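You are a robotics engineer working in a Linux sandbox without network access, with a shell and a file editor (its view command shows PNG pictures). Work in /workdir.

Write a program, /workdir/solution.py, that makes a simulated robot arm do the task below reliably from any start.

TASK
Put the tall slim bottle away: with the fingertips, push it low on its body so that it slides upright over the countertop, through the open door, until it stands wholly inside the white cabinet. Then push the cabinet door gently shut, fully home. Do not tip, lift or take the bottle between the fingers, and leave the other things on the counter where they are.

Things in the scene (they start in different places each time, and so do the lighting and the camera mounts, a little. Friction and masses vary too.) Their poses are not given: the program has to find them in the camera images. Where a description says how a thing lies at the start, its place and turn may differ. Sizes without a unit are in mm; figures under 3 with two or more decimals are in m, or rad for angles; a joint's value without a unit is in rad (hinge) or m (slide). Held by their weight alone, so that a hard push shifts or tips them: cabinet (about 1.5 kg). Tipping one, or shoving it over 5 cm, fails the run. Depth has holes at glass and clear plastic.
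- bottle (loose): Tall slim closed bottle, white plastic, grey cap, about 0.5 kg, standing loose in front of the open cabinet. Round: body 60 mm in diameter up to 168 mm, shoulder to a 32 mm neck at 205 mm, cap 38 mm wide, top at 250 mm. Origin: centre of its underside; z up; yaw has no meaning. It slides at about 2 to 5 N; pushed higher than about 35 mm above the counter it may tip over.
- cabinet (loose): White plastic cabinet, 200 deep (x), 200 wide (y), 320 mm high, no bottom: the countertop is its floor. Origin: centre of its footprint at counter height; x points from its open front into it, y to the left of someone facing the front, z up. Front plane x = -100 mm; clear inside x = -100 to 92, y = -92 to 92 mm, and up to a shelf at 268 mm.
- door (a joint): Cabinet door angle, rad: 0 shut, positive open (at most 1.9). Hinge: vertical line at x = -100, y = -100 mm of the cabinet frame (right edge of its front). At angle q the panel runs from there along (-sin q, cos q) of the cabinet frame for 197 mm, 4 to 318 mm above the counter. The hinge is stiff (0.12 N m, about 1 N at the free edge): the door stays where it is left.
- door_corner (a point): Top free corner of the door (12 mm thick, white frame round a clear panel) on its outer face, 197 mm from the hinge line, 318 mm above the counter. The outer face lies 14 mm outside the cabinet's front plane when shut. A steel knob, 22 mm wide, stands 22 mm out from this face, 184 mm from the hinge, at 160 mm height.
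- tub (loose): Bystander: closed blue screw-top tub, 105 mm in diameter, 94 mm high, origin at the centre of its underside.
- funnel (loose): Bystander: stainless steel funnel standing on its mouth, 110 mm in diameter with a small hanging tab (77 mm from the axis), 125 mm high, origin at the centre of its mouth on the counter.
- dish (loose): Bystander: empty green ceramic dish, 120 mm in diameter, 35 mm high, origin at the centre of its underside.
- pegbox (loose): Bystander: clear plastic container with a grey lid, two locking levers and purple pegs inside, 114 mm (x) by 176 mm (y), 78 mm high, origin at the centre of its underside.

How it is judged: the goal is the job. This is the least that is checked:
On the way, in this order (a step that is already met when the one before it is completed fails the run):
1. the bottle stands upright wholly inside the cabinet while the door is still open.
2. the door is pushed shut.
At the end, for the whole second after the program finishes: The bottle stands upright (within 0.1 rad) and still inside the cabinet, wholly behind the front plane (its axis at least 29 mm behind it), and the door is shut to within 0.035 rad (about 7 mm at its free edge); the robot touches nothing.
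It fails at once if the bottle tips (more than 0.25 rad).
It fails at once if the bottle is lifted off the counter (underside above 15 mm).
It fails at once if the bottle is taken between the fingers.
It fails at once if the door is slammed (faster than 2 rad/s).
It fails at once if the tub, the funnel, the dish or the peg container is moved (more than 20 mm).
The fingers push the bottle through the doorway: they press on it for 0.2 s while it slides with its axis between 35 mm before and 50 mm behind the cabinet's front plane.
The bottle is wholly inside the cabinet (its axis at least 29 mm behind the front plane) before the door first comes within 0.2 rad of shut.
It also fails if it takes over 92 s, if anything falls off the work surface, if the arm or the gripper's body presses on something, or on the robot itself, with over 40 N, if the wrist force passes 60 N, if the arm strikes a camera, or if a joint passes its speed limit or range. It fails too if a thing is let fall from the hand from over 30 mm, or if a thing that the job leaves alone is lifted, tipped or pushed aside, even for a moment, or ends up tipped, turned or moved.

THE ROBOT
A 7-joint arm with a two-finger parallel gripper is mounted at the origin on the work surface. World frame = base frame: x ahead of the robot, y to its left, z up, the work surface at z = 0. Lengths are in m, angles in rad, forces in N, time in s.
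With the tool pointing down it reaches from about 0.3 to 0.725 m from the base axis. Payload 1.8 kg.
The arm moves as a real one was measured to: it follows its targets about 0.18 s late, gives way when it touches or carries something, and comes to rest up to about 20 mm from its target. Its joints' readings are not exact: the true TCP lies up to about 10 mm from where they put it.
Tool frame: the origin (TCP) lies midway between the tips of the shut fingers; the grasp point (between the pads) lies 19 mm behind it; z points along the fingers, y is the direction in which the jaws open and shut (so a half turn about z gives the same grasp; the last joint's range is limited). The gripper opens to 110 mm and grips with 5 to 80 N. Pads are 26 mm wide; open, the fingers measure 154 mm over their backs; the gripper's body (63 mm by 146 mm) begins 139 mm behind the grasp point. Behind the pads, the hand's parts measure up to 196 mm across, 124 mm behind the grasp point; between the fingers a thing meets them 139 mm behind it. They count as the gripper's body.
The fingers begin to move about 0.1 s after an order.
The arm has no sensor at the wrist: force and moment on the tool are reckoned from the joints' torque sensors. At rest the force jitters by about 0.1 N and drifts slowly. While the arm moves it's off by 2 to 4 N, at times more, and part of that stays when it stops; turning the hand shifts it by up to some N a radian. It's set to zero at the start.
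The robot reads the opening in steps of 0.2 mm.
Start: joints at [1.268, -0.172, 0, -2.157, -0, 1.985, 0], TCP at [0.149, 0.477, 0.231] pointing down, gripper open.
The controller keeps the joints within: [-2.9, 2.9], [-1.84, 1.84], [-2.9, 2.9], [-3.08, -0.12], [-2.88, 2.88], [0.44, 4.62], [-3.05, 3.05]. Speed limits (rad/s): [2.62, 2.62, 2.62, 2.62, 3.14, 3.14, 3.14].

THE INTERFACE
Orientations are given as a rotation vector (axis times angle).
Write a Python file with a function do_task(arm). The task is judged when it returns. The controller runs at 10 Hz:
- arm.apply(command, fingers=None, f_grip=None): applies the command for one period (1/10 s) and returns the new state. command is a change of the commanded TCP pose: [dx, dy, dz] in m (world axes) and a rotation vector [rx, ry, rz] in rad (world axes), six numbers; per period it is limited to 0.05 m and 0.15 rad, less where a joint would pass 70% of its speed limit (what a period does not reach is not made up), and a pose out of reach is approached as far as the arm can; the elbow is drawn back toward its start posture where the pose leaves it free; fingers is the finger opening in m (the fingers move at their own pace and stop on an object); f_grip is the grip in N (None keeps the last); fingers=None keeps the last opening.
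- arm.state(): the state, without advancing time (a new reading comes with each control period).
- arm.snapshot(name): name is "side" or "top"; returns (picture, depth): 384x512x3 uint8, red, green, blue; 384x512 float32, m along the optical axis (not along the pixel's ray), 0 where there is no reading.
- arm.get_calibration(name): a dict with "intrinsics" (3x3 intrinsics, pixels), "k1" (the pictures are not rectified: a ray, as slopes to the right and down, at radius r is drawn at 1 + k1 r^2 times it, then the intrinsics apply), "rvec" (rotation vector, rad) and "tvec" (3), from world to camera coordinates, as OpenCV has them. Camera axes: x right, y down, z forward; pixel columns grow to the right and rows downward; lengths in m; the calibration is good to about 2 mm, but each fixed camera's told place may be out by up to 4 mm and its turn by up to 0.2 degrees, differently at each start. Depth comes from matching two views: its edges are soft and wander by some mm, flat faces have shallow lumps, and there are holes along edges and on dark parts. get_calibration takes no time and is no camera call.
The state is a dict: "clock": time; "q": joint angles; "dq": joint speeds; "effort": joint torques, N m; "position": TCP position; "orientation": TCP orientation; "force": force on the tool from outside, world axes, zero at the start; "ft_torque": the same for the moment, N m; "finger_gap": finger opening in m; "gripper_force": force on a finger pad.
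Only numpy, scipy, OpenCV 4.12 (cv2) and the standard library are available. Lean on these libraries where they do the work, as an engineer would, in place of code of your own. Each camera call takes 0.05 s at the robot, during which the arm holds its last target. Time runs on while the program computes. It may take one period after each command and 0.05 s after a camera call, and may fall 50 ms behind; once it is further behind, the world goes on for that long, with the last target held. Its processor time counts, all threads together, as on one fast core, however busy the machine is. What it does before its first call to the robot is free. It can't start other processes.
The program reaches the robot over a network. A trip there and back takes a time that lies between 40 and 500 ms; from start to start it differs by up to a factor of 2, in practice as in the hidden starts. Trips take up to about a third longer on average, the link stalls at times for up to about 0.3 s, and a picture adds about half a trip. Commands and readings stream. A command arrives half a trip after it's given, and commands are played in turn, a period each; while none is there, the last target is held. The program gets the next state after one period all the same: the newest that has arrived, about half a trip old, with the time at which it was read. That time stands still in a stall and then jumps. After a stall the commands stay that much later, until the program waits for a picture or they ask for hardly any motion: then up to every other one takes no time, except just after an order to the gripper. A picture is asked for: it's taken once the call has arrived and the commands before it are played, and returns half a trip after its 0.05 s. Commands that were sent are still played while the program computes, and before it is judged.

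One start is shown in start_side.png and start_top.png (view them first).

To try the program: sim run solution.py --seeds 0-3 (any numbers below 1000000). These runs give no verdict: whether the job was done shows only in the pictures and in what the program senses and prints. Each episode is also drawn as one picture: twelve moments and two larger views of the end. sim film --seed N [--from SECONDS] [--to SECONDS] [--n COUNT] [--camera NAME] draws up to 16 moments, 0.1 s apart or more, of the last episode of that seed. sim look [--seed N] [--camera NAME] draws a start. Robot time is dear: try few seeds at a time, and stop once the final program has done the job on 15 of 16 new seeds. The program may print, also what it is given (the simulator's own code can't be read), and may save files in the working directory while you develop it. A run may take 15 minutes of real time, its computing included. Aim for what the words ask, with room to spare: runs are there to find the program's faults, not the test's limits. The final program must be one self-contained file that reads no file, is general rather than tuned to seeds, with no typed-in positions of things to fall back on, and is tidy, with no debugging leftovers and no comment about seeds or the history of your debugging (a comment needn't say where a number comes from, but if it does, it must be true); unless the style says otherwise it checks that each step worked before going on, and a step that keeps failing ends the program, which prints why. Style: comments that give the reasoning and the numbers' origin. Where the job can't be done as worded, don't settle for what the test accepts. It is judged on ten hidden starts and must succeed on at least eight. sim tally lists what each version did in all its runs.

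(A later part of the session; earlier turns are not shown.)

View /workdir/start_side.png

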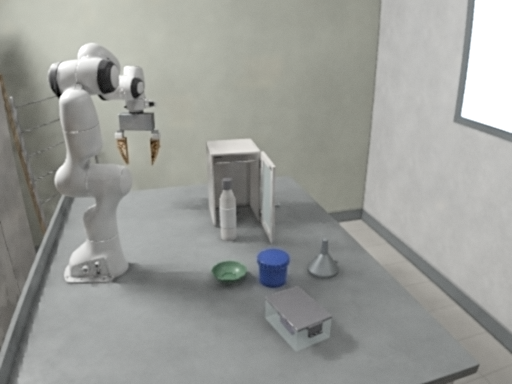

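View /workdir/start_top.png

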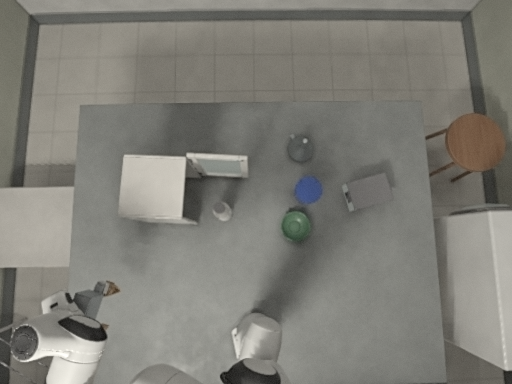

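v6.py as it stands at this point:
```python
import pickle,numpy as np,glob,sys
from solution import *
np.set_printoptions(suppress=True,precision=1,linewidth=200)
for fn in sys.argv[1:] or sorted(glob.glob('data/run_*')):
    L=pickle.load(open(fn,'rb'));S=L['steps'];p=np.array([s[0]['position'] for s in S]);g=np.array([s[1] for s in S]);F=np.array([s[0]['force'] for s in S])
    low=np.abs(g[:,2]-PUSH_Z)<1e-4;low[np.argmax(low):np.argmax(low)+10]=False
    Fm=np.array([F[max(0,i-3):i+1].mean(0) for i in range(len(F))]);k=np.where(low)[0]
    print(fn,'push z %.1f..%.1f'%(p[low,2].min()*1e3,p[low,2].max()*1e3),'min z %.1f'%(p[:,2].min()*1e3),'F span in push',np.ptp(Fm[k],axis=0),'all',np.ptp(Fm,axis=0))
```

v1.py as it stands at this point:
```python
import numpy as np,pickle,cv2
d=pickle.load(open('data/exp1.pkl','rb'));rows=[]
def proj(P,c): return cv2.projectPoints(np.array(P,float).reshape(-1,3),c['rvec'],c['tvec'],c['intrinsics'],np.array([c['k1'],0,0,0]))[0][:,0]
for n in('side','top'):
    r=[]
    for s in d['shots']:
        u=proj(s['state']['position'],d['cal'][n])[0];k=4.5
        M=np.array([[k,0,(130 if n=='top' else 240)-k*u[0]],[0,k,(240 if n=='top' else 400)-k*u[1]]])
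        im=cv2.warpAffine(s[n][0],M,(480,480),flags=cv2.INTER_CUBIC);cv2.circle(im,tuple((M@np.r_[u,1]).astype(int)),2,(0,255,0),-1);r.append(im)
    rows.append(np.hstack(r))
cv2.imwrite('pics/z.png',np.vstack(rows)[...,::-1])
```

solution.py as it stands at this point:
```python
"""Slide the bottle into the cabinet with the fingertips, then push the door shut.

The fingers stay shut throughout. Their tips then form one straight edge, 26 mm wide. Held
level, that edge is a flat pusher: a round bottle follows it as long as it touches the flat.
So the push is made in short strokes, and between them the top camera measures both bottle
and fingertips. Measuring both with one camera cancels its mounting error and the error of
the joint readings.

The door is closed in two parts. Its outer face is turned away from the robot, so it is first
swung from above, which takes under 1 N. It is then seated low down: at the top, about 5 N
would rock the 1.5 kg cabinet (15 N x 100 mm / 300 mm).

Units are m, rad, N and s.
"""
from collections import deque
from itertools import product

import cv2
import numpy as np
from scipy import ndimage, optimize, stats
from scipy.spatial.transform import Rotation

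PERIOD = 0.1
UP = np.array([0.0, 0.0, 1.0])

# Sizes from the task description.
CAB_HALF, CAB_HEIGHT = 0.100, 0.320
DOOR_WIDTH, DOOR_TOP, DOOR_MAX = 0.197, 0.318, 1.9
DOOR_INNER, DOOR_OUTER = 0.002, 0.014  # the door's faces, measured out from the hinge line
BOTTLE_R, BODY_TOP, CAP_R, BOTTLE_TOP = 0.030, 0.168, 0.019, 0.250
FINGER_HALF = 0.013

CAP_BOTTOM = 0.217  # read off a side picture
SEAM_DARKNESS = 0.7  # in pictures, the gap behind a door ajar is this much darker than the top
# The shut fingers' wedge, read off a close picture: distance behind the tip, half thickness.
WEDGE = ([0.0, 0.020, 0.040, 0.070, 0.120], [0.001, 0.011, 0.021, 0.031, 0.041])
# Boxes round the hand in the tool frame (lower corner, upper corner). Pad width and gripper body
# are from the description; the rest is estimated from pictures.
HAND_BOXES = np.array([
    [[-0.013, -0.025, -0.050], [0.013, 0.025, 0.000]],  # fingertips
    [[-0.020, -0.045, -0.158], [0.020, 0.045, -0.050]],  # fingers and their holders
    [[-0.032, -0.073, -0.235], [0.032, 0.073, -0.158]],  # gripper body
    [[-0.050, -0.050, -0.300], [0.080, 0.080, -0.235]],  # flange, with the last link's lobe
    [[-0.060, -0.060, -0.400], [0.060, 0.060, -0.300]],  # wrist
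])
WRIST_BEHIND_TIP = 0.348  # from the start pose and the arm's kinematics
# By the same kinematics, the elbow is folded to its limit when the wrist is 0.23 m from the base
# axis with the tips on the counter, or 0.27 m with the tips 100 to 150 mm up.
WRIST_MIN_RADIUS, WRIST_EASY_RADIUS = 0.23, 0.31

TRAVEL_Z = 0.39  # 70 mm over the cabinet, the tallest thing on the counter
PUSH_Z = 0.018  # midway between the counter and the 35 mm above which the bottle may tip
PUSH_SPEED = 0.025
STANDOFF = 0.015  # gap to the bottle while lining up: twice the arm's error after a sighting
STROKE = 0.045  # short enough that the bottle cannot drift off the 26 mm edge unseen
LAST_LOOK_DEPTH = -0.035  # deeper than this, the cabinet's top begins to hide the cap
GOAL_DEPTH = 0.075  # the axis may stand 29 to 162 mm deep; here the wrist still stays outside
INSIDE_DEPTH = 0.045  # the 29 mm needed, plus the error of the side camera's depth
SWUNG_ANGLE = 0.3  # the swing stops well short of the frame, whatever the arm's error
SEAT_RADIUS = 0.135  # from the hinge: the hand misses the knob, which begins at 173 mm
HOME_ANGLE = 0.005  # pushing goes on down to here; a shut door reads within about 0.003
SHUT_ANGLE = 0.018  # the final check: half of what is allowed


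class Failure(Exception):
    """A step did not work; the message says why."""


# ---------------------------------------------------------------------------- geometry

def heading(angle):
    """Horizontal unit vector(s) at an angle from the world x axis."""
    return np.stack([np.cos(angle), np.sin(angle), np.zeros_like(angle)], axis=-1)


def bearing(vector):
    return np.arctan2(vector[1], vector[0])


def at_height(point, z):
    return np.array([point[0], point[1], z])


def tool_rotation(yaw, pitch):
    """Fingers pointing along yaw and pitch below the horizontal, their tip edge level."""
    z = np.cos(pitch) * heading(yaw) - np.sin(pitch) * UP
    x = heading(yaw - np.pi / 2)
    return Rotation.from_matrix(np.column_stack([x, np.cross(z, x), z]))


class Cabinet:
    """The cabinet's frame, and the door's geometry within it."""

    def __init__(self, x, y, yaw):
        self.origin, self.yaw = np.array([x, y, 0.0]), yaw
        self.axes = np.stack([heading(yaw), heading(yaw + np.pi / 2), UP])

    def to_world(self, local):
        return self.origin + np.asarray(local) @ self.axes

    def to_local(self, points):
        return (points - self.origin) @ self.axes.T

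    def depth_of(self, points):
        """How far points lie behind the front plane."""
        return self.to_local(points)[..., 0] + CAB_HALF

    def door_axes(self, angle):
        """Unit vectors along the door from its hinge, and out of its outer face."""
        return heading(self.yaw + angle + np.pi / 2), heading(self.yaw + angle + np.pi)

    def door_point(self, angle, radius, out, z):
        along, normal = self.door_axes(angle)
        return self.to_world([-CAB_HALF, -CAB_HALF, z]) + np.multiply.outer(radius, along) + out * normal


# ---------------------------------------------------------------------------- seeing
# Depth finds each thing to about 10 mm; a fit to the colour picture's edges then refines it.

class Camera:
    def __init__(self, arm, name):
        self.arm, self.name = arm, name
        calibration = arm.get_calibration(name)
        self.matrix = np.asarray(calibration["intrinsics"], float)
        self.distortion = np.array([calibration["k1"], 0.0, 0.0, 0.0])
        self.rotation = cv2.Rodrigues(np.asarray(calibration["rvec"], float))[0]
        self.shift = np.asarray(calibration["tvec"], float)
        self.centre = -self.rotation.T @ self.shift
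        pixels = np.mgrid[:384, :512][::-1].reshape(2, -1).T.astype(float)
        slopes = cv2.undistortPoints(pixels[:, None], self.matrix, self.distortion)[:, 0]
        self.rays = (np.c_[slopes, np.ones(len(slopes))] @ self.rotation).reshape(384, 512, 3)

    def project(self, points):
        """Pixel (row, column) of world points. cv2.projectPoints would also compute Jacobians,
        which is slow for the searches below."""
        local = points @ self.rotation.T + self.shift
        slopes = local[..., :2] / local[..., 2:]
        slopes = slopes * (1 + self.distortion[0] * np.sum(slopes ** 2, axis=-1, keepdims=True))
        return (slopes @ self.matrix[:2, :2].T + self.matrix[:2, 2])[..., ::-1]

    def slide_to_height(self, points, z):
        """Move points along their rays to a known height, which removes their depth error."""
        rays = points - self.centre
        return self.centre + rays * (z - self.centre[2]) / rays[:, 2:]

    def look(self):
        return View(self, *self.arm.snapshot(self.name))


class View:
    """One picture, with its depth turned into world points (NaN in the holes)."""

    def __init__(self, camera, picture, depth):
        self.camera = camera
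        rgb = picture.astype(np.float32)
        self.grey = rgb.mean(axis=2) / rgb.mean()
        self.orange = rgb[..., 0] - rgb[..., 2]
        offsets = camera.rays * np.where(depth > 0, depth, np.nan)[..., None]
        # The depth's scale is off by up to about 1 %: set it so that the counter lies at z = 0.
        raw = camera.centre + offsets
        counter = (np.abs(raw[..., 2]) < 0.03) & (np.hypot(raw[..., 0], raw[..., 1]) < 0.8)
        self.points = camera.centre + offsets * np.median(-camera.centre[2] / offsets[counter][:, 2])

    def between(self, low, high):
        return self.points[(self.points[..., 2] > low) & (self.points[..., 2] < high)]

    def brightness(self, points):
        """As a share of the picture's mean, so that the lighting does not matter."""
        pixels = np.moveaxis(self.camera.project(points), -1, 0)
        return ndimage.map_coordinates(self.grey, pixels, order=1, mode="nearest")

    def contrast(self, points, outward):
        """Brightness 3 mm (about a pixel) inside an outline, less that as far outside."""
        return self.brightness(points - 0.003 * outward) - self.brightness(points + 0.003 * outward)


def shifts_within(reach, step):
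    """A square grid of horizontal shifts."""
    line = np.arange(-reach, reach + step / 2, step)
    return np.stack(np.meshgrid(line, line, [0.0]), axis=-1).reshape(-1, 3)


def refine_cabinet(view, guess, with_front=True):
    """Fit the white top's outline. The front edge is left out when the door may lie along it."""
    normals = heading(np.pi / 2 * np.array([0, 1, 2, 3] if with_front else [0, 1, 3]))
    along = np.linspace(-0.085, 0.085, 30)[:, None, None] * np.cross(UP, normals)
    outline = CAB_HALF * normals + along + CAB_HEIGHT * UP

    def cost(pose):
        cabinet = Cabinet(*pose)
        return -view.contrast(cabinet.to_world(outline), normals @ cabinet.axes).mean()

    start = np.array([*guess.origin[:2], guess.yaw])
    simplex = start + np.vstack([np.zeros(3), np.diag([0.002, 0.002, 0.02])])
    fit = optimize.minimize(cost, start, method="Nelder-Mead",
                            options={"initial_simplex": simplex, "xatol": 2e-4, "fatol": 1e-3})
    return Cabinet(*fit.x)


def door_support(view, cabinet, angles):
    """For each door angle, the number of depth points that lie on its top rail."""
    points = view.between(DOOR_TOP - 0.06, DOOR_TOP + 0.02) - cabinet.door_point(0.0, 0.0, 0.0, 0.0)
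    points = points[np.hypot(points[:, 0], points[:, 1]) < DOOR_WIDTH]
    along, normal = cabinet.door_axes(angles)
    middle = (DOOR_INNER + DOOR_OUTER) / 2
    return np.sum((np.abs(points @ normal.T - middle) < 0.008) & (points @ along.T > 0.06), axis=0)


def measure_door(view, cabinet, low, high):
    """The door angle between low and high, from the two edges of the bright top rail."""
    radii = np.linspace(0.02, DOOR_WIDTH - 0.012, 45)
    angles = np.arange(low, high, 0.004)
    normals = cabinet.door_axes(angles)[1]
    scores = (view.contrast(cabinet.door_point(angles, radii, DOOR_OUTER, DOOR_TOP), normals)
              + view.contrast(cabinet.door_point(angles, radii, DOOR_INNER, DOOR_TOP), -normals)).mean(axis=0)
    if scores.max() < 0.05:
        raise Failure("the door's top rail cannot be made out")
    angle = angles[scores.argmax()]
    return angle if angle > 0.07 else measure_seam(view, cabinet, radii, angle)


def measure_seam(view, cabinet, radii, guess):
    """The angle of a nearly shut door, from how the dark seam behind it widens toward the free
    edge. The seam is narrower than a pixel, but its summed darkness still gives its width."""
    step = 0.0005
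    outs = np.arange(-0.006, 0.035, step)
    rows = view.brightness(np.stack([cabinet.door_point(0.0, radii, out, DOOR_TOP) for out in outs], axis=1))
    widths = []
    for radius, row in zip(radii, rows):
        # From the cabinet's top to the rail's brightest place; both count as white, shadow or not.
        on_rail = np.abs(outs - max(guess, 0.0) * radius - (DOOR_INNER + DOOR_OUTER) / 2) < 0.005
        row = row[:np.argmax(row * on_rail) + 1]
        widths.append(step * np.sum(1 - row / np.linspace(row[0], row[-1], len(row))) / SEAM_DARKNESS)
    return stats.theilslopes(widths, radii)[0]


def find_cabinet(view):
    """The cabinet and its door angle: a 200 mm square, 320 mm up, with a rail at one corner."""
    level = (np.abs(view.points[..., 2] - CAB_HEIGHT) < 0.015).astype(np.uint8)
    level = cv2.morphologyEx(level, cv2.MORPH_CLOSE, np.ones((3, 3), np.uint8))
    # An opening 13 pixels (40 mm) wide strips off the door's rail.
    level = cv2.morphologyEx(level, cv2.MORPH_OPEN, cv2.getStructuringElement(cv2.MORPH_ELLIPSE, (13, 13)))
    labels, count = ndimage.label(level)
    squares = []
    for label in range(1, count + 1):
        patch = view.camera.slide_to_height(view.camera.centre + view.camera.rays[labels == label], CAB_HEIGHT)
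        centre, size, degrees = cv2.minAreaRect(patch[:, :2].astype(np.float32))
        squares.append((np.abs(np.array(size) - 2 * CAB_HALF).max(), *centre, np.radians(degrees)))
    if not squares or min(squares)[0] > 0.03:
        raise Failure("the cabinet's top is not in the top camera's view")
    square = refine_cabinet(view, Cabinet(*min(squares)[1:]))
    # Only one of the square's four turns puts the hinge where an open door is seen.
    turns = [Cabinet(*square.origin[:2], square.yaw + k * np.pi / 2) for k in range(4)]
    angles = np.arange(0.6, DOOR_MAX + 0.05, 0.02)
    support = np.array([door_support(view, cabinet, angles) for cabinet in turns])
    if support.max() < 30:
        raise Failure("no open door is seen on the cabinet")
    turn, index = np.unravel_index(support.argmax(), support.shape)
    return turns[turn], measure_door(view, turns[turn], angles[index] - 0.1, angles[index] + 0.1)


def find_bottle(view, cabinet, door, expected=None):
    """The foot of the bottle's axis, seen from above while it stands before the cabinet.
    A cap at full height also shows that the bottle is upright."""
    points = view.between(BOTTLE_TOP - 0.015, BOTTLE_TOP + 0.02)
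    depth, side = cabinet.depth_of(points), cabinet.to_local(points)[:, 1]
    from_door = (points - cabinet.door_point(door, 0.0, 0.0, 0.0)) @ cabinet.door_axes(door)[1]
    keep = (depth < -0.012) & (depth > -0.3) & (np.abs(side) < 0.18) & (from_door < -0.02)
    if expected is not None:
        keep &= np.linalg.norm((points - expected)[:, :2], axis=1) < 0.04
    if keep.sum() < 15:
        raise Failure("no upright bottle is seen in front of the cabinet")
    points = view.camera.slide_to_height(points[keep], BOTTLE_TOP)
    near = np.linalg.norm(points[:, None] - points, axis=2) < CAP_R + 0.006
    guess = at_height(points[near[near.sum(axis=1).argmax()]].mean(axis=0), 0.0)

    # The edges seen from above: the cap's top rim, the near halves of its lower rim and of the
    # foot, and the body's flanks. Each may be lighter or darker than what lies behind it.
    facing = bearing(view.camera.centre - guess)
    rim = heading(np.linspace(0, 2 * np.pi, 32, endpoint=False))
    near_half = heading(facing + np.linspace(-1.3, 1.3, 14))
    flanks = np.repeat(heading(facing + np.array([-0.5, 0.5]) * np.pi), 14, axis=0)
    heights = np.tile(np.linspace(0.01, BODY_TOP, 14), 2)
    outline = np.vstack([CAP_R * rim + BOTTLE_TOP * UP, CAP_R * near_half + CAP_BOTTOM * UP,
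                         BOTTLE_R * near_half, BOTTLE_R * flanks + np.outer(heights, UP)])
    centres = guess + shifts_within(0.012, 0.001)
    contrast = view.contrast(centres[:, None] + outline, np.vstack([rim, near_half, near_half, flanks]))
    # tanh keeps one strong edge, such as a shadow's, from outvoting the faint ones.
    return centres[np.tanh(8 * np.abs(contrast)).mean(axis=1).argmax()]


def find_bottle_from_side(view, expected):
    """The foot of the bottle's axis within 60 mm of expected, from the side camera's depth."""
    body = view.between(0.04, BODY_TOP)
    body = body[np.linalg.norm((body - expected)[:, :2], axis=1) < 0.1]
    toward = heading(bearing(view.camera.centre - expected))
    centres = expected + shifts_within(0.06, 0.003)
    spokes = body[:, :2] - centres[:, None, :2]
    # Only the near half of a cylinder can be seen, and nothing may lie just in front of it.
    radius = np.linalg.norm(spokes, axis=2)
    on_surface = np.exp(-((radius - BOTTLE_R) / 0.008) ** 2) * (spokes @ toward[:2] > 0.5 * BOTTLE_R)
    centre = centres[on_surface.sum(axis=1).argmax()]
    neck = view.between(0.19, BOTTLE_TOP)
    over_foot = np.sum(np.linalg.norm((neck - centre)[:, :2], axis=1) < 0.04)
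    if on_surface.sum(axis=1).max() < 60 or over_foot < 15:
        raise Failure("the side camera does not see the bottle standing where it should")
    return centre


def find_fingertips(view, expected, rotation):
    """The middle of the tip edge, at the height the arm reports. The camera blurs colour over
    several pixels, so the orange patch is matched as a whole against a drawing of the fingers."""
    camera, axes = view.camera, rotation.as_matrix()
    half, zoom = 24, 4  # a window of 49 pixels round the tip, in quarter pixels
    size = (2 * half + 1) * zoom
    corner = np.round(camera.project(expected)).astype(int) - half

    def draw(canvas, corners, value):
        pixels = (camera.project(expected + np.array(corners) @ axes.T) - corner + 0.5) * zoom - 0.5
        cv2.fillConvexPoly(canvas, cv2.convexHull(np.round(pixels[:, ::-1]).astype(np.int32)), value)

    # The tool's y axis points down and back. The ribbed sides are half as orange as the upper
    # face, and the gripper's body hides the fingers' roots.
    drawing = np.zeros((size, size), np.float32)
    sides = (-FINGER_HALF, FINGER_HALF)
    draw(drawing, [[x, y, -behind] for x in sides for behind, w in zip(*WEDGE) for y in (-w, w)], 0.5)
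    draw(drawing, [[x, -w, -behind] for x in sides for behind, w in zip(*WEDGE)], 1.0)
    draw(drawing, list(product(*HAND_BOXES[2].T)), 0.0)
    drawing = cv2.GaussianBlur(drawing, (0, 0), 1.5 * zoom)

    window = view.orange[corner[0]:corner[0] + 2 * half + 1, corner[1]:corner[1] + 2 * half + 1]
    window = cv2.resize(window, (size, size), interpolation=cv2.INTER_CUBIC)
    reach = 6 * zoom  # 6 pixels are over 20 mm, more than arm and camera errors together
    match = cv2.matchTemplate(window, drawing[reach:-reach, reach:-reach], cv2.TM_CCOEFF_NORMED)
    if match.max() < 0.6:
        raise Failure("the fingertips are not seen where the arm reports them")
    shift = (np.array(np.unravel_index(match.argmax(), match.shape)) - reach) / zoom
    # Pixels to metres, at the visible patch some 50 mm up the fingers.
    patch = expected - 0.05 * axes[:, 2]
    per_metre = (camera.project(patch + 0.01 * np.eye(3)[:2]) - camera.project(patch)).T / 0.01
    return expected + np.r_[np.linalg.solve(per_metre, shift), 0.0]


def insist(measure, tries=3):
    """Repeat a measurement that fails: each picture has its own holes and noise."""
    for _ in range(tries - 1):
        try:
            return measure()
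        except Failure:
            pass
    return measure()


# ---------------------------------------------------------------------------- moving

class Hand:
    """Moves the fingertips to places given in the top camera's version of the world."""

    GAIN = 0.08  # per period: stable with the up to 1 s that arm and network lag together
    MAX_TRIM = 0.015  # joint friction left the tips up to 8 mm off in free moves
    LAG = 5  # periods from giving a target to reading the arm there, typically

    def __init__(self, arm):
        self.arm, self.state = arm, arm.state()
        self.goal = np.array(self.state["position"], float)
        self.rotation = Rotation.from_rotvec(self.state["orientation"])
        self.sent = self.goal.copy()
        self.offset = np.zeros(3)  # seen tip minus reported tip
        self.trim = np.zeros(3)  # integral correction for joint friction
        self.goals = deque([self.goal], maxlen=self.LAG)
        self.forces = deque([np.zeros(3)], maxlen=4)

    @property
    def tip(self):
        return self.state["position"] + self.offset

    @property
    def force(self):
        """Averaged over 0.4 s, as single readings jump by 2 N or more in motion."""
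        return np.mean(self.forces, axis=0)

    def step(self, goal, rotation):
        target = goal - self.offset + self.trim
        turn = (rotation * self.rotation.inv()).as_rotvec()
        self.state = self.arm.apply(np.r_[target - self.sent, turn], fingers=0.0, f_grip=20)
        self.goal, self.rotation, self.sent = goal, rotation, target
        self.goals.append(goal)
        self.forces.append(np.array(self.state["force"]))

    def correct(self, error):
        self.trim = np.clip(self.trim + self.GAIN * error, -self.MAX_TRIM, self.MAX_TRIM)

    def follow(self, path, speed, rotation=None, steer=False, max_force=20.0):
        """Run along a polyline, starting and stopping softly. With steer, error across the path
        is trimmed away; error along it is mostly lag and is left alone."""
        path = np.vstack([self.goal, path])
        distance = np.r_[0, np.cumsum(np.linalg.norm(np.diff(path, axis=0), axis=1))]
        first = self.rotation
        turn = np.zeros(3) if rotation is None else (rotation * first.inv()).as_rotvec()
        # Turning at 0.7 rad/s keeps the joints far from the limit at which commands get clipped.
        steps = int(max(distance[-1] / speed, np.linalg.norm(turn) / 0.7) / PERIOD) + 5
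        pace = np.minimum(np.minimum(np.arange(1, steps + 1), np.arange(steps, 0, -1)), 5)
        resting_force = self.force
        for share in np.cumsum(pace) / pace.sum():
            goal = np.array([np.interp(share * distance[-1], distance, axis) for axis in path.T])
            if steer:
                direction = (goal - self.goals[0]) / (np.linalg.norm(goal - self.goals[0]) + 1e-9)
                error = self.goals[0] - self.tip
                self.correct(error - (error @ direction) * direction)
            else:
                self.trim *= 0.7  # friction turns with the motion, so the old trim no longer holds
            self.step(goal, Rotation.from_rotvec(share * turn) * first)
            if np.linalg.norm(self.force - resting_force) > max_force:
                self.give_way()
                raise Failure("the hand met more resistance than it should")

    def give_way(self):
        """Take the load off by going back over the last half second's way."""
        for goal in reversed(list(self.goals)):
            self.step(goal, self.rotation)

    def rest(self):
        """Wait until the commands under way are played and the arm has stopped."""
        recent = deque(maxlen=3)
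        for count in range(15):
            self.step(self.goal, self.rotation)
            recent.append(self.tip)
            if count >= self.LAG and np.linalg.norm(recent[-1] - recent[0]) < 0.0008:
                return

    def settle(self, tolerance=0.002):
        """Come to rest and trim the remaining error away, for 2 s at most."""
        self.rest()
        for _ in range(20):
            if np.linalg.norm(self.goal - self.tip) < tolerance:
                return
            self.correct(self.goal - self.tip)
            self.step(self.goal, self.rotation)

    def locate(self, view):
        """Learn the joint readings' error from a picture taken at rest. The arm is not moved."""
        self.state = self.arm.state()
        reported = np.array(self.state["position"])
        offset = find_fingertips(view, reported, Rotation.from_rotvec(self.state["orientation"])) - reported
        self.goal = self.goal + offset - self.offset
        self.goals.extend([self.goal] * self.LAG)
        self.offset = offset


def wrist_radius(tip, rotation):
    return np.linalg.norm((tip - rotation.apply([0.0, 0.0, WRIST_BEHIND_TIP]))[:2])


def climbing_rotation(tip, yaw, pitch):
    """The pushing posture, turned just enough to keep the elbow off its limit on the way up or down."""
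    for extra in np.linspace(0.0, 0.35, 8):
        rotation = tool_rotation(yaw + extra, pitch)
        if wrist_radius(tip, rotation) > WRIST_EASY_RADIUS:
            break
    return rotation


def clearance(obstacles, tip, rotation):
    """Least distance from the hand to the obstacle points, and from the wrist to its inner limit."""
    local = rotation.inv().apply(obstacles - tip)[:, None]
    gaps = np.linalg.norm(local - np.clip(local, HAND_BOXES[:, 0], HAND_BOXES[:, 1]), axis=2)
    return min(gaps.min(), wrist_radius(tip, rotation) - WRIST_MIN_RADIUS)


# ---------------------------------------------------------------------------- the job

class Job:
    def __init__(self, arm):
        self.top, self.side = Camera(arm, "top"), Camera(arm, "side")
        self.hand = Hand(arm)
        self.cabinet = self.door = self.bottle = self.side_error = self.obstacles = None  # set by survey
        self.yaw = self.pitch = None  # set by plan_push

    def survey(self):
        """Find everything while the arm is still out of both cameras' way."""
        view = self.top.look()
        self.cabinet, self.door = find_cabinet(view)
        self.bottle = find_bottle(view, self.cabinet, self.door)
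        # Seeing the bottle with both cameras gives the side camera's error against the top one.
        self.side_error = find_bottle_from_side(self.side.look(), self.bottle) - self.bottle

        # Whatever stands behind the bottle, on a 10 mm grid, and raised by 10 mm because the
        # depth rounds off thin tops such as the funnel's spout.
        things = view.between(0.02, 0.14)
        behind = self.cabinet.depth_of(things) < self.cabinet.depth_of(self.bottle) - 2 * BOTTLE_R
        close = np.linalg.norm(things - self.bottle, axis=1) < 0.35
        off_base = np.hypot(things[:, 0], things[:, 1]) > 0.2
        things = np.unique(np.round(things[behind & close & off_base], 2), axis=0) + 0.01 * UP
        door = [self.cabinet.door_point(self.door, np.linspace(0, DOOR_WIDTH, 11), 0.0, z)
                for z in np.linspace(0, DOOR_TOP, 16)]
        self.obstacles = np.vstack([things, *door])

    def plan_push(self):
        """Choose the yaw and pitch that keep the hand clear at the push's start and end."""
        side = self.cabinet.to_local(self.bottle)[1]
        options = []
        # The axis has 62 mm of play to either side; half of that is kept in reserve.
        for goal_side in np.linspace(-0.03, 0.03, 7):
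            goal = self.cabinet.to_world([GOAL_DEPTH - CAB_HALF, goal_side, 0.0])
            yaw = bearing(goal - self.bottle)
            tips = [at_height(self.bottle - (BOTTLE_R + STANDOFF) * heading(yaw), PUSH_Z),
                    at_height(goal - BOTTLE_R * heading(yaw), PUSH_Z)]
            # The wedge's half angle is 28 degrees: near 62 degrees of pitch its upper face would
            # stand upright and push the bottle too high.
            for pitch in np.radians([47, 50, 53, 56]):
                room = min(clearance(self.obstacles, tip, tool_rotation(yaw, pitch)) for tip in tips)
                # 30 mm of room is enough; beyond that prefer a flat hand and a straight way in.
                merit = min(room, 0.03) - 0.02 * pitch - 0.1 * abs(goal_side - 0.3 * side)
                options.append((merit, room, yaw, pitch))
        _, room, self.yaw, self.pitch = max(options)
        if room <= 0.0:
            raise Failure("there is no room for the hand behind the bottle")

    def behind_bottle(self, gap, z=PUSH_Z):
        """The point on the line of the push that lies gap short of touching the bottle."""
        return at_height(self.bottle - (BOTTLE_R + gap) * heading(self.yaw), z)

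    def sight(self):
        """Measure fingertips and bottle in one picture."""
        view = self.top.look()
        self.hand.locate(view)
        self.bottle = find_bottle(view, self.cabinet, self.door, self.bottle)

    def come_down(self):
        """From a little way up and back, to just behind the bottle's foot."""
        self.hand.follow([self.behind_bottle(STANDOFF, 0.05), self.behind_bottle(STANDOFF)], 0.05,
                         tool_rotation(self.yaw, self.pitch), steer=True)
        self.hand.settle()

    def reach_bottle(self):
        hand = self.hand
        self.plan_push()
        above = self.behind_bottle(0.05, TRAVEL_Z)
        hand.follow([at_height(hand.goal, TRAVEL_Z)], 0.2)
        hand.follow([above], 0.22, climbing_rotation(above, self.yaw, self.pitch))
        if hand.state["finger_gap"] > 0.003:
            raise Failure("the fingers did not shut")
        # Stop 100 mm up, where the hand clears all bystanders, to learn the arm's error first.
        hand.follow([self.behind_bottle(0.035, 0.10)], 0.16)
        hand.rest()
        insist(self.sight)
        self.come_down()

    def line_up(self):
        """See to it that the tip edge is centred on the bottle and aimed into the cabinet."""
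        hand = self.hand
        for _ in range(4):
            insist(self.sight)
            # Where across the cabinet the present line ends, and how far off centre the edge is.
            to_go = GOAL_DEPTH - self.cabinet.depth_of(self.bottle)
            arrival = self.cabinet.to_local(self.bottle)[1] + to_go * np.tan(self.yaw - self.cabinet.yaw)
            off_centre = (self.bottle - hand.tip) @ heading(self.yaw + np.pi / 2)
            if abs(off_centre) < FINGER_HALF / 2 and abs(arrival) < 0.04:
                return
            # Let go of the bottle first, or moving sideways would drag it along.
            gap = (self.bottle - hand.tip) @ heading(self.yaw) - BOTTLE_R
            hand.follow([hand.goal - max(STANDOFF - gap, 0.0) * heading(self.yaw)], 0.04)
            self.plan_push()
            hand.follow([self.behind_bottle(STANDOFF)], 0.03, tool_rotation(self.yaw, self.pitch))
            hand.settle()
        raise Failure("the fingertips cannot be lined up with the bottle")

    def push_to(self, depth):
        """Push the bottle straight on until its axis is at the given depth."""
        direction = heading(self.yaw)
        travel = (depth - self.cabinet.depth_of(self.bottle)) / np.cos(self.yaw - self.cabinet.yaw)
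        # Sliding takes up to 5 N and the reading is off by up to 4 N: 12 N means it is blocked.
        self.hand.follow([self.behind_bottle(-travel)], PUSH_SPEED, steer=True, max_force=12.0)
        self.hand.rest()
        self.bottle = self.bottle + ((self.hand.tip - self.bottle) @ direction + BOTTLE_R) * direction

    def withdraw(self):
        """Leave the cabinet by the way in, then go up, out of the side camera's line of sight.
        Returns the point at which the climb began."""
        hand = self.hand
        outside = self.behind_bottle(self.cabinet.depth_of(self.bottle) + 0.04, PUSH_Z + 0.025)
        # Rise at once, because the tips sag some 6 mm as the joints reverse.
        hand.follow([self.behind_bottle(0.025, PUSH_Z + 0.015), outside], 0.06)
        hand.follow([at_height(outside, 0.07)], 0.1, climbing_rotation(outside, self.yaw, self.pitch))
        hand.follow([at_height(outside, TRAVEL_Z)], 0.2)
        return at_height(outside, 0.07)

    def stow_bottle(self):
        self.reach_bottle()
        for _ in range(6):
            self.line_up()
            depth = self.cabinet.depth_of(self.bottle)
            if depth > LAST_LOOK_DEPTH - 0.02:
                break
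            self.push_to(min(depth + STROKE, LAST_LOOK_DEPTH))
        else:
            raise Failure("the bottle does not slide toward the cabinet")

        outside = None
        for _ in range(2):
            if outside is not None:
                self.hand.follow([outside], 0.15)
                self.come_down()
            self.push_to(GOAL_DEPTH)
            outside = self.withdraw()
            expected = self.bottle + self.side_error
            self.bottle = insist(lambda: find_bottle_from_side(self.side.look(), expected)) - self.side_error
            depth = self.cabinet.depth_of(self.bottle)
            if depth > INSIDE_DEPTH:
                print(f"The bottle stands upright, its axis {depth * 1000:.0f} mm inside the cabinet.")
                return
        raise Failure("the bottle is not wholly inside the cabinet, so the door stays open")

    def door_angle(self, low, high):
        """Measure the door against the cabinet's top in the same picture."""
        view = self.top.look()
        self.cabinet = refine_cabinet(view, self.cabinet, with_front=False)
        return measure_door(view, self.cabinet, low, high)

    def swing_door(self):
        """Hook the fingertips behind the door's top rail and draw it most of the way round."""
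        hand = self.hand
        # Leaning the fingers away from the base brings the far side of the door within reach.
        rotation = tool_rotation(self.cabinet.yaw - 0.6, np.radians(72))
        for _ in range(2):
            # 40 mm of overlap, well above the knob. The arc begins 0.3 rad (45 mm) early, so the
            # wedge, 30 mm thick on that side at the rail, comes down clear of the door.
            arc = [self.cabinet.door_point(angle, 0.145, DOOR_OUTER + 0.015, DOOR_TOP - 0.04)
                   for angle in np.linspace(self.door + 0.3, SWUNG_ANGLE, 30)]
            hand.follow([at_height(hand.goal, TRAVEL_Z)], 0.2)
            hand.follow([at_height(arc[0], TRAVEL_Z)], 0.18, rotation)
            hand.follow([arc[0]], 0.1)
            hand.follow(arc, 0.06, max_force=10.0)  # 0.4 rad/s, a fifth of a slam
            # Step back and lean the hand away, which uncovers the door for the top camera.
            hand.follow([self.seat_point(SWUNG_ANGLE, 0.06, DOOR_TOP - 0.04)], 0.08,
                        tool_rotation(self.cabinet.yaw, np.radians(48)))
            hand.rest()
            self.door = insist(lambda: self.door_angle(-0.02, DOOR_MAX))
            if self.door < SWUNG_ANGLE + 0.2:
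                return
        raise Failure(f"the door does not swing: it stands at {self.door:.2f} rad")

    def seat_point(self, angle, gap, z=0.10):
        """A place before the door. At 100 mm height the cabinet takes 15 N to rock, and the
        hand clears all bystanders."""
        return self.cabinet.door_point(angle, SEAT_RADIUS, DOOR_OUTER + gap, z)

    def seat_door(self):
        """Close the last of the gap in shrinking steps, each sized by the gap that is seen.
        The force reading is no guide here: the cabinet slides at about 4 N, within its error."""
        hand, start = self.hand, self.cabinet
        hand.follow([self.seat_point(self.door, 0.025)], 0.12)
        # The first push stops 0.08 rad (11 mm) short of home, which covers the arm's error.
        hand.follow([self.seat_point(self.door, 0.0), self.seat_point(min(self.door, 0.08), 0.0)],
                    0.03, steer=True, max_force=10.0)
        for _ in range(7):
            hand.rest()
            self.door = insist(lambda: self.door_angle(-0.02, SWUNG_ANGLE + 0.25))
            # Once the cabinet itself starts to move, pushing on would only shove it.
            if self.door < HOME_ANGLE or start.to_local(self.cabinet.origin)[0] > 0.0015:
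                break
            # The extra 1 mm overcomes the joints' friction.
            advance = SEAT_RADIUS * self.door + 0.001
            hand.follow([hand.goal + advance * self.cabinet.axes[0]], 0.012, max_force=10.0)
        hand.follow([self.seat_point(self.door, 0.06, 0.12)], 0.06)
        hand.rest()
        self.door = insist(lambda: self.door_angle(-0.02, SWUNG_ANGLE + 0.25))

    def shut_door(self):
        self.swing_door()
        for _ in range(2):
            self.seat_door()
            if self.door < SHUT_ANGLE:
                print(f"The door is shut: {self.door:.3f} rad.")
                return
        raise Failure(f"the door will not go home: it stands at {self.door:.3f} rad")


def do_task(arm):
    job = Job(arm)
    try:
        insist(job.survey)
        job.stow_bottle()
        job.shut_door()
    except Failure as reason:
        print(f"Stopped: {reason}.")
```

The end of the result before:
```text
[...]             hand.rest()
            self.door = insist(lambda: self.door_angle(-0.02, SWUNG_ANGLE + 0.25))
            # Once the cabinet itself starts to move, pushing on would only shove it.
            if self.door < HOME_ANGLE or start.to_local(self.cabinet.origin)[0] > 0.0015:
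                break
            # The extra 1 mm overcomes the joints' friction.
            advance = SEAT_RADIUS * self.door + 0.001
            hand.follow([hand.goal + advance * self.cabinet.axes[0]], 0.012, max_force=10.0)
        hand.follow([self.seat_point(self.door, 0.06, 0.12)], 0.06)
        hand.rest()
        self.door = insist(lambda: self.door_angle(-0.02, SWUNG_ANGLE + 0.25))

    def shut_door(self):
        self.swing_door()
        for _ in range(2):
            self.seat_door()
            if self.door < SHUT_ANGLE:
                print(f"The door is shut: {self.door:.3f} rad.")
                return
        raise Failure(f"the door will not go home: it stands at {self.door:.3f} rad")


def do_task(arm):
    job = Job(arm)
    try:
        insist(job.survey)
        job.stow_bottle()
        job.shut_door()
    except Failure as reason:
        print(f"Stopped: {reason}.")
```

```bash
cd /workdir; sed -i 's/stops 0.08 rad (11 mm) short/stops 0.1 rad (13 mm) short/; s/min(self.door, 0.08)/min(self.door, 0.1)/' solution.py
python3 - <<'E'
import pickle,glob
s=open('solution.py').read()
s=s.replace("    if match.max() < 0.6:","    print(' m%.2f'%match.max(),end='')\n    if match.max() < 0.6:").replace("    if keep.sum() < 15:","    print(' cap',keep.sum(),end='')\n    if keep.sum() < 15:").replace("    if on_surface.sum(axis=1).max() < 60","    print(' side %d/%d'%(on_surface.sum(axis=1).max(),over_foot),end='')\n    if on_surface.sum(axis=1).max() < 60").replace("    if scores.max() < 0.05:","    print(' rail%.2f'%scores.max(),end='')\n    if scores.max() < 0.05:")
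exec(s)
for fn in sorted(glob.glob('data/run_*')):
    L=pickle.load(open(fn,'rb'))
    class A:
        def get_calibration(s,n):return L['cal'][n]
    c=Camera(A(),'top');cs=Camera(A(),'side');v=View(c,*L['shots'][0][1]);cab,q=find_cabinet(v);b=find_bottle(v,cab,q);find_bottle_from_side(View(cs,*L['shots'][1][1]),b)
    k0=[i for i,x in enumerate(L['shots']) if x[0]=='side'][-1]
    for n,im,s in L['shots'][2:k0]:
        p=s['position'];R=Rotation.from_rotvec(s['orientation']);v=View(c,*im);t=find_fingertips(v,p,R);find_bottle(v,cab,q)
    find_bottle_from_side(View(cs,*L['shots'][k0][1]),cab.to_world([-.03,0,0]))
    for n,im,s in L['shots'][k0+1:][::2]:
        v=View(c,*im);cab=refine_cabinet(v,cab,False);measure_door(v,cab,-.02,1.9)
    print()
E
```

```text
 rail1.13 cap 63 side 242/81 m0.95 cap 91 m0.95 cap 67 m0.93 cap 77 side 189/101 rail0.90 rail0.58 rail0.52
 rail1.17 cap 58 side 193/77 m0.98 cap 95 m0.95 cap 62 m0.91 cap 74 side 183/124 rail1.74 rail0.89 rail0.91 rail0.91 rail0.90
 rail1.27 cap 53 side 183/65 m0.96 cap 82 m0.91 cap 74 m0.83 cap 88 side 152/97 rail1.75 rail1.22 rail1.05
 rail0.79 cap 38 side 296/107 m0.96 cap 68 m0.96 cap 68 m0.91 cap 72 side 213/103 rail1.06 rail0.71
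 rail0.96 cap 56 side 259/114 m0.98 cap 93 m0.96 cap 78 m0.95 cap 78 m0.93 cap 73 side 191/128 rail1.02 rail0.63
 rail1.13 cap 72 side 197/76 m0.97 cap 96 m0.96 cap 75 m0.94 cap 61 side 178/102 rail1.34 rail0.82
 rail0.83 cap 46 side 213/58 m0.96 cap 77 m0.96 cap 70 m0.94 cap 56 m0.94 cap 71 m0.94 cap 69 side 165/107 rail1.48 rail0.82 rail0.80 rail0.77 rail0.81
 rail1.07 cap 38 side 196/54 m0.97 cap 73 m0.95 cap 49 m0.89 cap 60 side 170/89 rail1.53 rail0.89
```

```bash
cd /workdir; sim run solution.py --seeds 100-107
```

```text
seed 100: ran (51.13 s, 0.07 s of it while the program computed)
  peaks (forces smoothed over 0.04 s; joint_speed as a share of its limit): {'wrist_N': 1.54, 'joint_speed': 0.33}
  printed:
    The bottle stands upright, its axis 76 mm inside the cabinet.
    The door is shut: 0.000 rad.
seed 101: ran (48.53 s, 0.12 s of it while the program computed)
  peaks (forces smoothed over 0.04 s; joint_speed as a share of its limit): {'wrist_N': 1.88, 'joint_speed': 0.36}
  printed:
    The bottle stands upright, its axis 74 mm inside the cabinet.
    The door is shut: 0.002 rad.
seed 102: ran (51.54 s, 0.17 s of it while the program computed)
  peaks (forces smoothed over 0.04 s; joint_speed as a share of its limit): {'wrist_N': 2.06, 'joint_speed': 0.32}
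  printed:
    The bottle stands upright, its axis 70 mm inside the cabinet.
    The door is shut: -0.001 rad.
seed 103: ran (54.38 s, 0.26 s of it while the program computed)
  peaks (forces smoothed over 0.04 s; joint_speed as a share of its limit): {'wrist_N': 1.48, 'joint_speed': 0.45}
  printed:
    The bottle stands upright, its axis 71 mm inside the cabinet.
    The door is shut: 0.000 rad.
seed 104: ran (51.04 s, 0.14 s of it while the program computed)
  peaks (forces smoothed over 0.04 s; joint_speed as a share of its limit): {'wrist_N': 1.86, 'joint_speed': 0.36}
  printed:
    The bottle stands upright, its axis 67 mm inside the cabinet.
    The door is shut: 0.000 rad.
seed 105: ran (50.92 s, 0.06 s of it while the program computed)
  peaks (forces smoothed over 0.04 s; joint_speed as a share of its limit): {'wrist_N': 1.77, 'joint_speed': 0.36}
  printed:
    The bottle stands upright, its axis 72 mm inside the cabinet.
    The door is shut: 0.002 rad.
seed 106: ran (51.98 s)
  peaks (forces smoothed over 0.04 s; joint_speed as a share of its limit): {'wrist_N': 1.88, 'joint_speed': 0.33}
  printed:
    The bottle stands upright, its axis 62 mm inside the cabinet.
    The door is shut: 0.001 rad.
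seed 107: ran (53.38 s, 0.13 s of it while the program computed)
  peaks (forces smoothed over 0.04 s; joint_speed as a share of its limit): {'wrist_N': 2.62, 'joint_speed': 0.36}
  printed:
    The bottle stands upright, its axis 67 mm inside the cabinet.
    The door is shut: 0.000 rad.
seed 100 drawn, picture: /workdir/pics/film_46_100.png
seed 101 drawn, picture: /workdir/pics/film_46_101.png
seed 102 drawn, picture: /workdir/pics/film_46_102.png
seed 103 drawn, picture: /workdir/pics/film_46_103.png
seed 104 drawn, picture: /workdir/pics/film_46_104.png
seed 105 drawn, picture: /workdir/pics/film_46_105.png
seed 106 drawn, picture: /workdir/pics/film_46_106.png
seed 107 drawn, picture: /workdir/pics/film_46_107.png
8 run
```

```bash
cd /workdir; sim run solution.py --seeds 108-115 | grep -v drawn; sim tally; python3 - <<'E'
import cv2,glob,numpy as np
fs=sorted(glob.glob('pics/film_*_1[01][0-9].png'),key=lambda f:f[-7:]);T=[]
for f in fs:
    im=cv2.imread(f);a=im[675+140:675+330,110:440]
    mid=im[225:450,600:900][60:190,90:220]
    t=np.hstack([a,im[675+130:675+320,800:1050],cv2.resize(im[450:675,0:300][60:190,90:220],(190,190)),cv2.resize(im[225:450,900:1200][60:190,90:220],(190,190))]);cv2.putText(t,f[-7:-4],(3,15),0,.5,(0,255,255));T.append(t)
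cv2.imwrite('pics/z.png',np.vstack([np.hstack(T[i:i+2]) for i in range(0,16,2)]))
E
```

View /workdir/pics/z.png

```text
seed 108: ran (53.28 s, 0.12 s of it while the program computed)
  peaks (forces smoothed over 0.04 s; joint_speed as a share of its limit): {'wrist_N': 2.4, 'joint_speed': 0.34}
  printed:
    The bottle stands upright, its axis 78 mm inside the cabinet.
    The door is shut: 0.002 rad.
seed 109: ran (54.08 s, 0.17 s of it while the program computed)
  peaks (forces smoothed over 0.04 s; joint_speed as a share of its limit): {'wrist_N': 1.83, 'joint_speed': 0.35}
  printed:
    The bottle stands upright, its axis 73 mm inside the cabinet.
    The door is shut: 0.000 rad.
seed 110: ran (49.99 s, 0.17 s of it while the program computed)
  peaks (forces smoothed over 0.04 s; joint_speed as a share of its limit): {'wrist_N': 2.18, 'joint_speed': 0.33}
  printed:
    The bottle stands upright, its axis 66 mm inside the cabinet.
    The door is shut: -0.000 rad.
seed 111: ran (54.02 s, 0.19 s of it while the program computed)
  peaks (forces smoothed over 0.04 s; joint_speed as a share of its limit): {'wrist_N': 1.51, 'joint_speed': 0.37}
  printed:
    The bottle stands upright, its axis 71 mm inside the cabinet.
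    The door is shut: -0.003 rad.
seed 112: ran (13.62 s, 0.05 s of it while the program computed)
  peaks (forces smoothed over 0.04 s; joint_speed as a share of its limit): {'wrist_N': 1.22, 'joint_speed': 0.35}
  printed:
    Stopped: the fingertips are not seen where the arm reports them.
seed 113: ran (49.4 s)
  peaks (forces smoothed over 0.04 s; joint_speed as a share of its limit): {'wrist_N': 1.88, 'joint_speed': 0.37}
  printed:
    The bottle stands upright, its axis 75 mm inside the cabinet.
    The door is shut: 0.001 rad.
seed 114: ran (52.46 s, 0.1 s of it while the program computed)
  peaks (forces smoothed over 0.04 s; joint_speed as a share of its limit): {'wrist_N': 1.47, 'joint_speed': 0.35}
  printed:
    The bottle stands upright, its axis 81 mm inside the cabinet.
    The door is shut: 0.003 rad.
seed 115: ran (52.49 s, 0.12 s of it while the program computed)
  peaks (forces smoothed over 0.04 s; joint_speed as a share of its limit): {'wrist_N': 2.27, 'joint_speed': 0.36}
  printed:
    The bottle stands upright, its axis 73 mm inside the cabinet.
    The door is shut: -0.002 rad.
8 run
version 1, cap.py: 8 runs, on seeds 0-7; peak wrist force 0 N, highest fall 0 mm, largest shift of a thing to be left alone 0 mm
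version 2, exp1.py: 1 runs, on seeds 0; peak wrist force 1 N, highest fall 0 mm, largest shift of a thing to be left alone 0 mm
version 3, cap.py: 20 runs, on seeds 8-27; peak wrist force 0 N, highest fall 0 mm, largest shift of a thing to be left alone 0 mm
version 4, dev.py: 2 runs, on seeds 0-1; peak wrist force 4 N, highest fall 0 mm, largest shift of a thing to be left alone 0 mm
version 5, dev.py: 4 runs, on seeds 24-27; peak wrist force 2 N, highest fall 0 mm, largest shift of a thing to be left alone 0 mm
version 6, dev.py: 2 runs, on seeds 7,19; peak wrist force 3 N, highest fall 0 mm, largest shift of a thing to be left alone 0 mm
version 7, dev.py: 1 runs, on seeds 19; peak wrist force 2 N, highest fall 0 mm, largest shift of a thing to be left alone 0 mm
version 8, solution.py as it stands: 16 runs, on seeds 100-115; peak wrist force 3 N, highest fall 0 mm, largest shift of a thing to be left alone 0 mm
```

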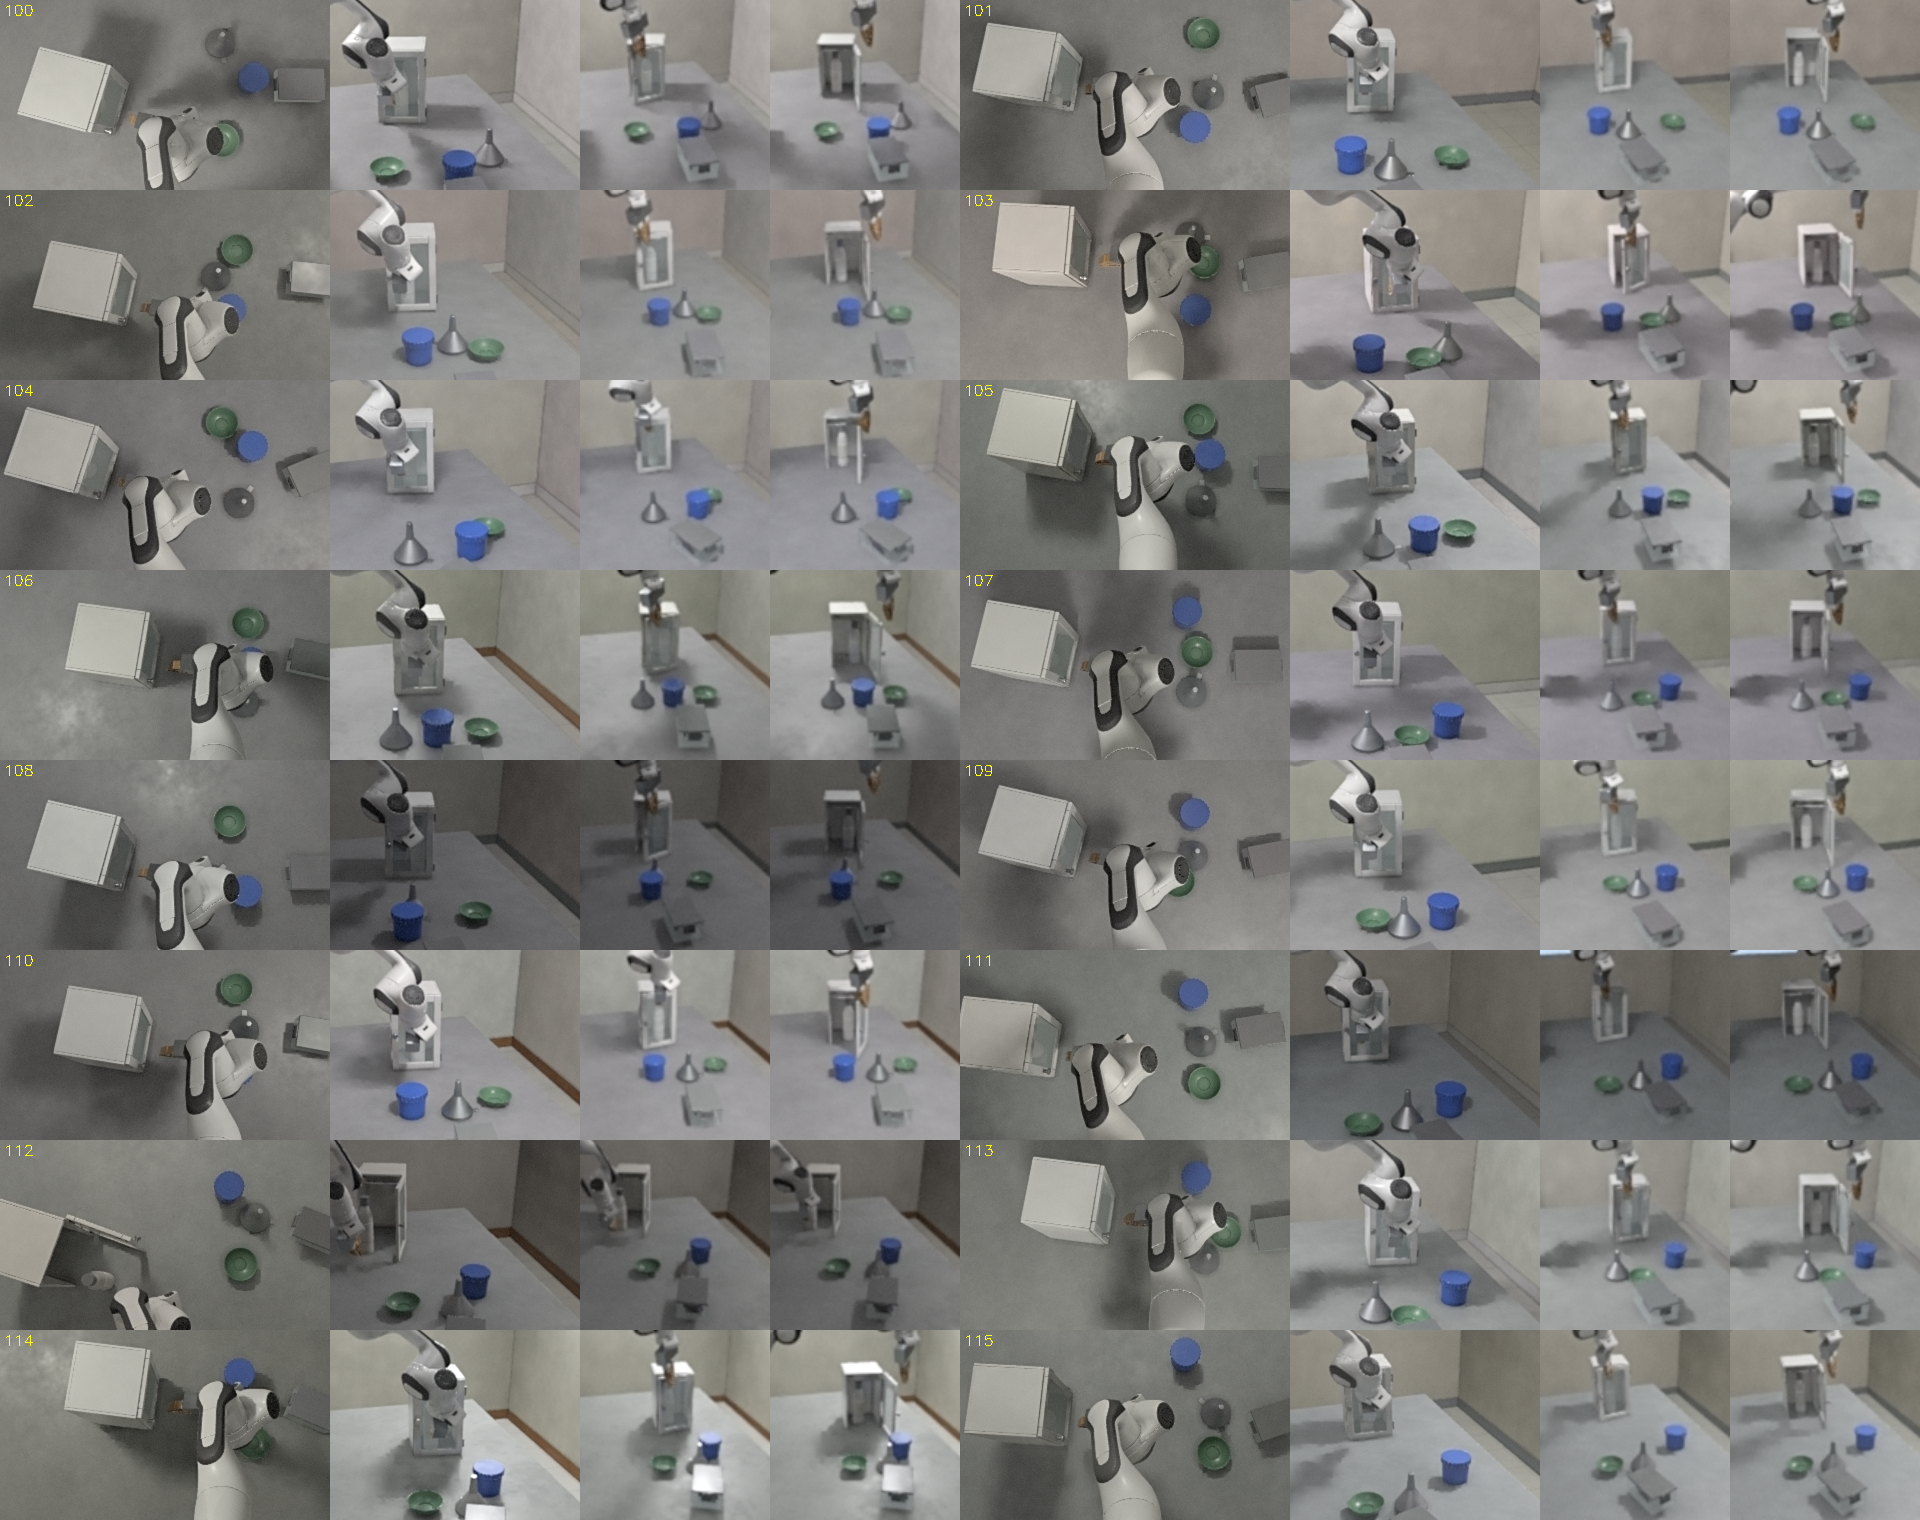

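```bash
cd /workdir; cp pics/film_*_112.png pics/f112.png; mkdir -p dev_tools; mv cap.py exp1.py dev.py devtail.py kin.py mc.py per.py t5.py t6.py tc.py tp*.py v?.py vis.py dev_tools/; rm -rf __pycache__; ls; grep -nE "seed|open\(|pickle" solution.py; sim tally | tail -1
```

View /workdir/pics/f112.png

```text
data
dev_tools
pics
solution.py
start_side.png
start_top.png
version 8, solution.py as it stands: 16 runs, on seeds 100-115; peak wrist force 3 N, highest fall 0 mm, largest shift of a thing to be left alone 0 mm
```

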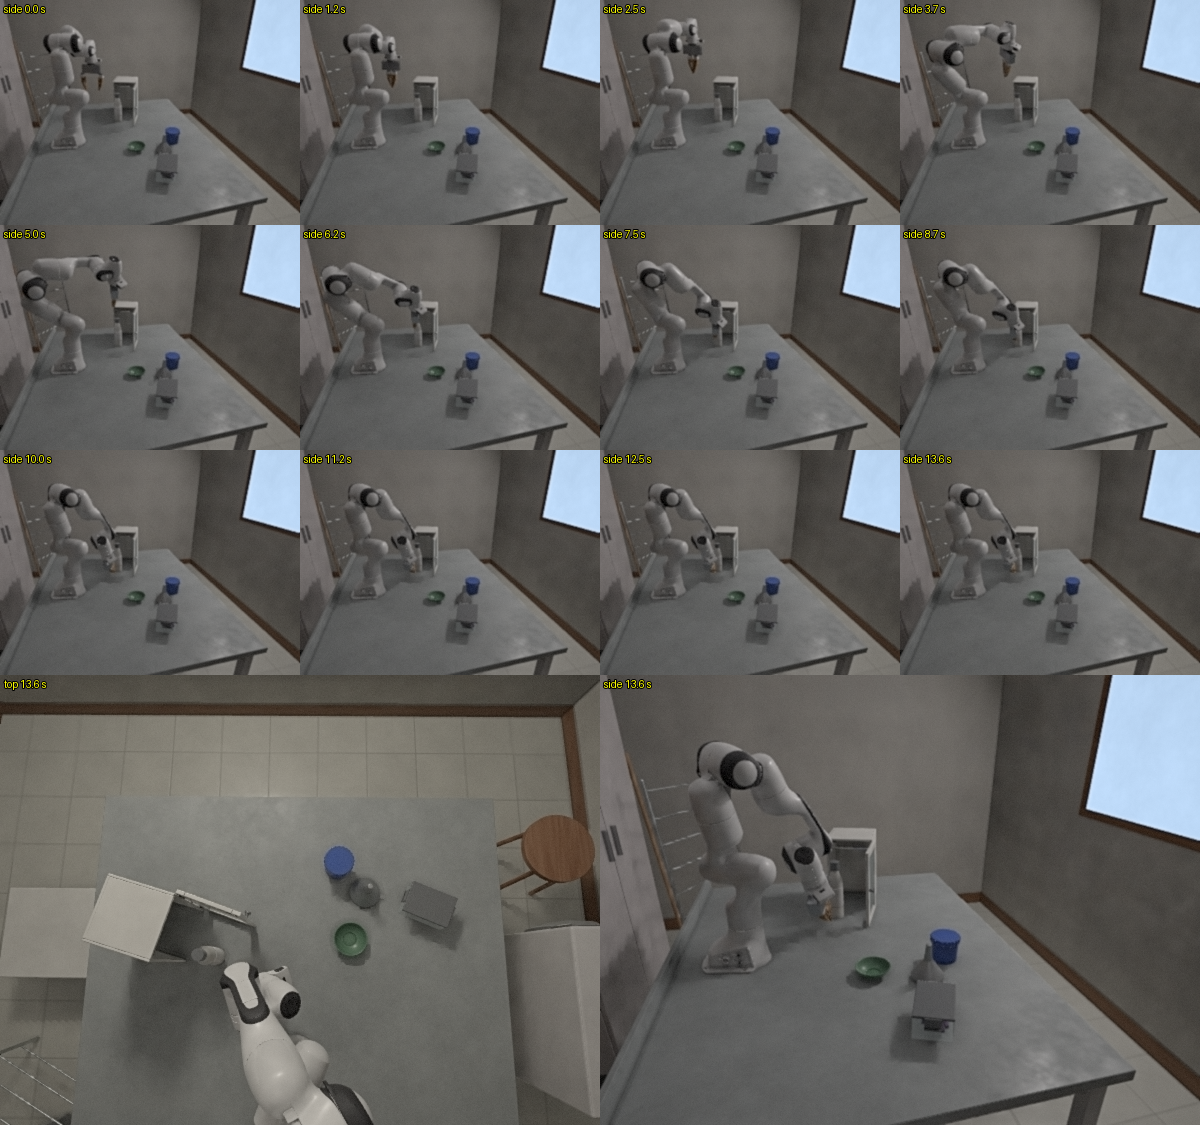

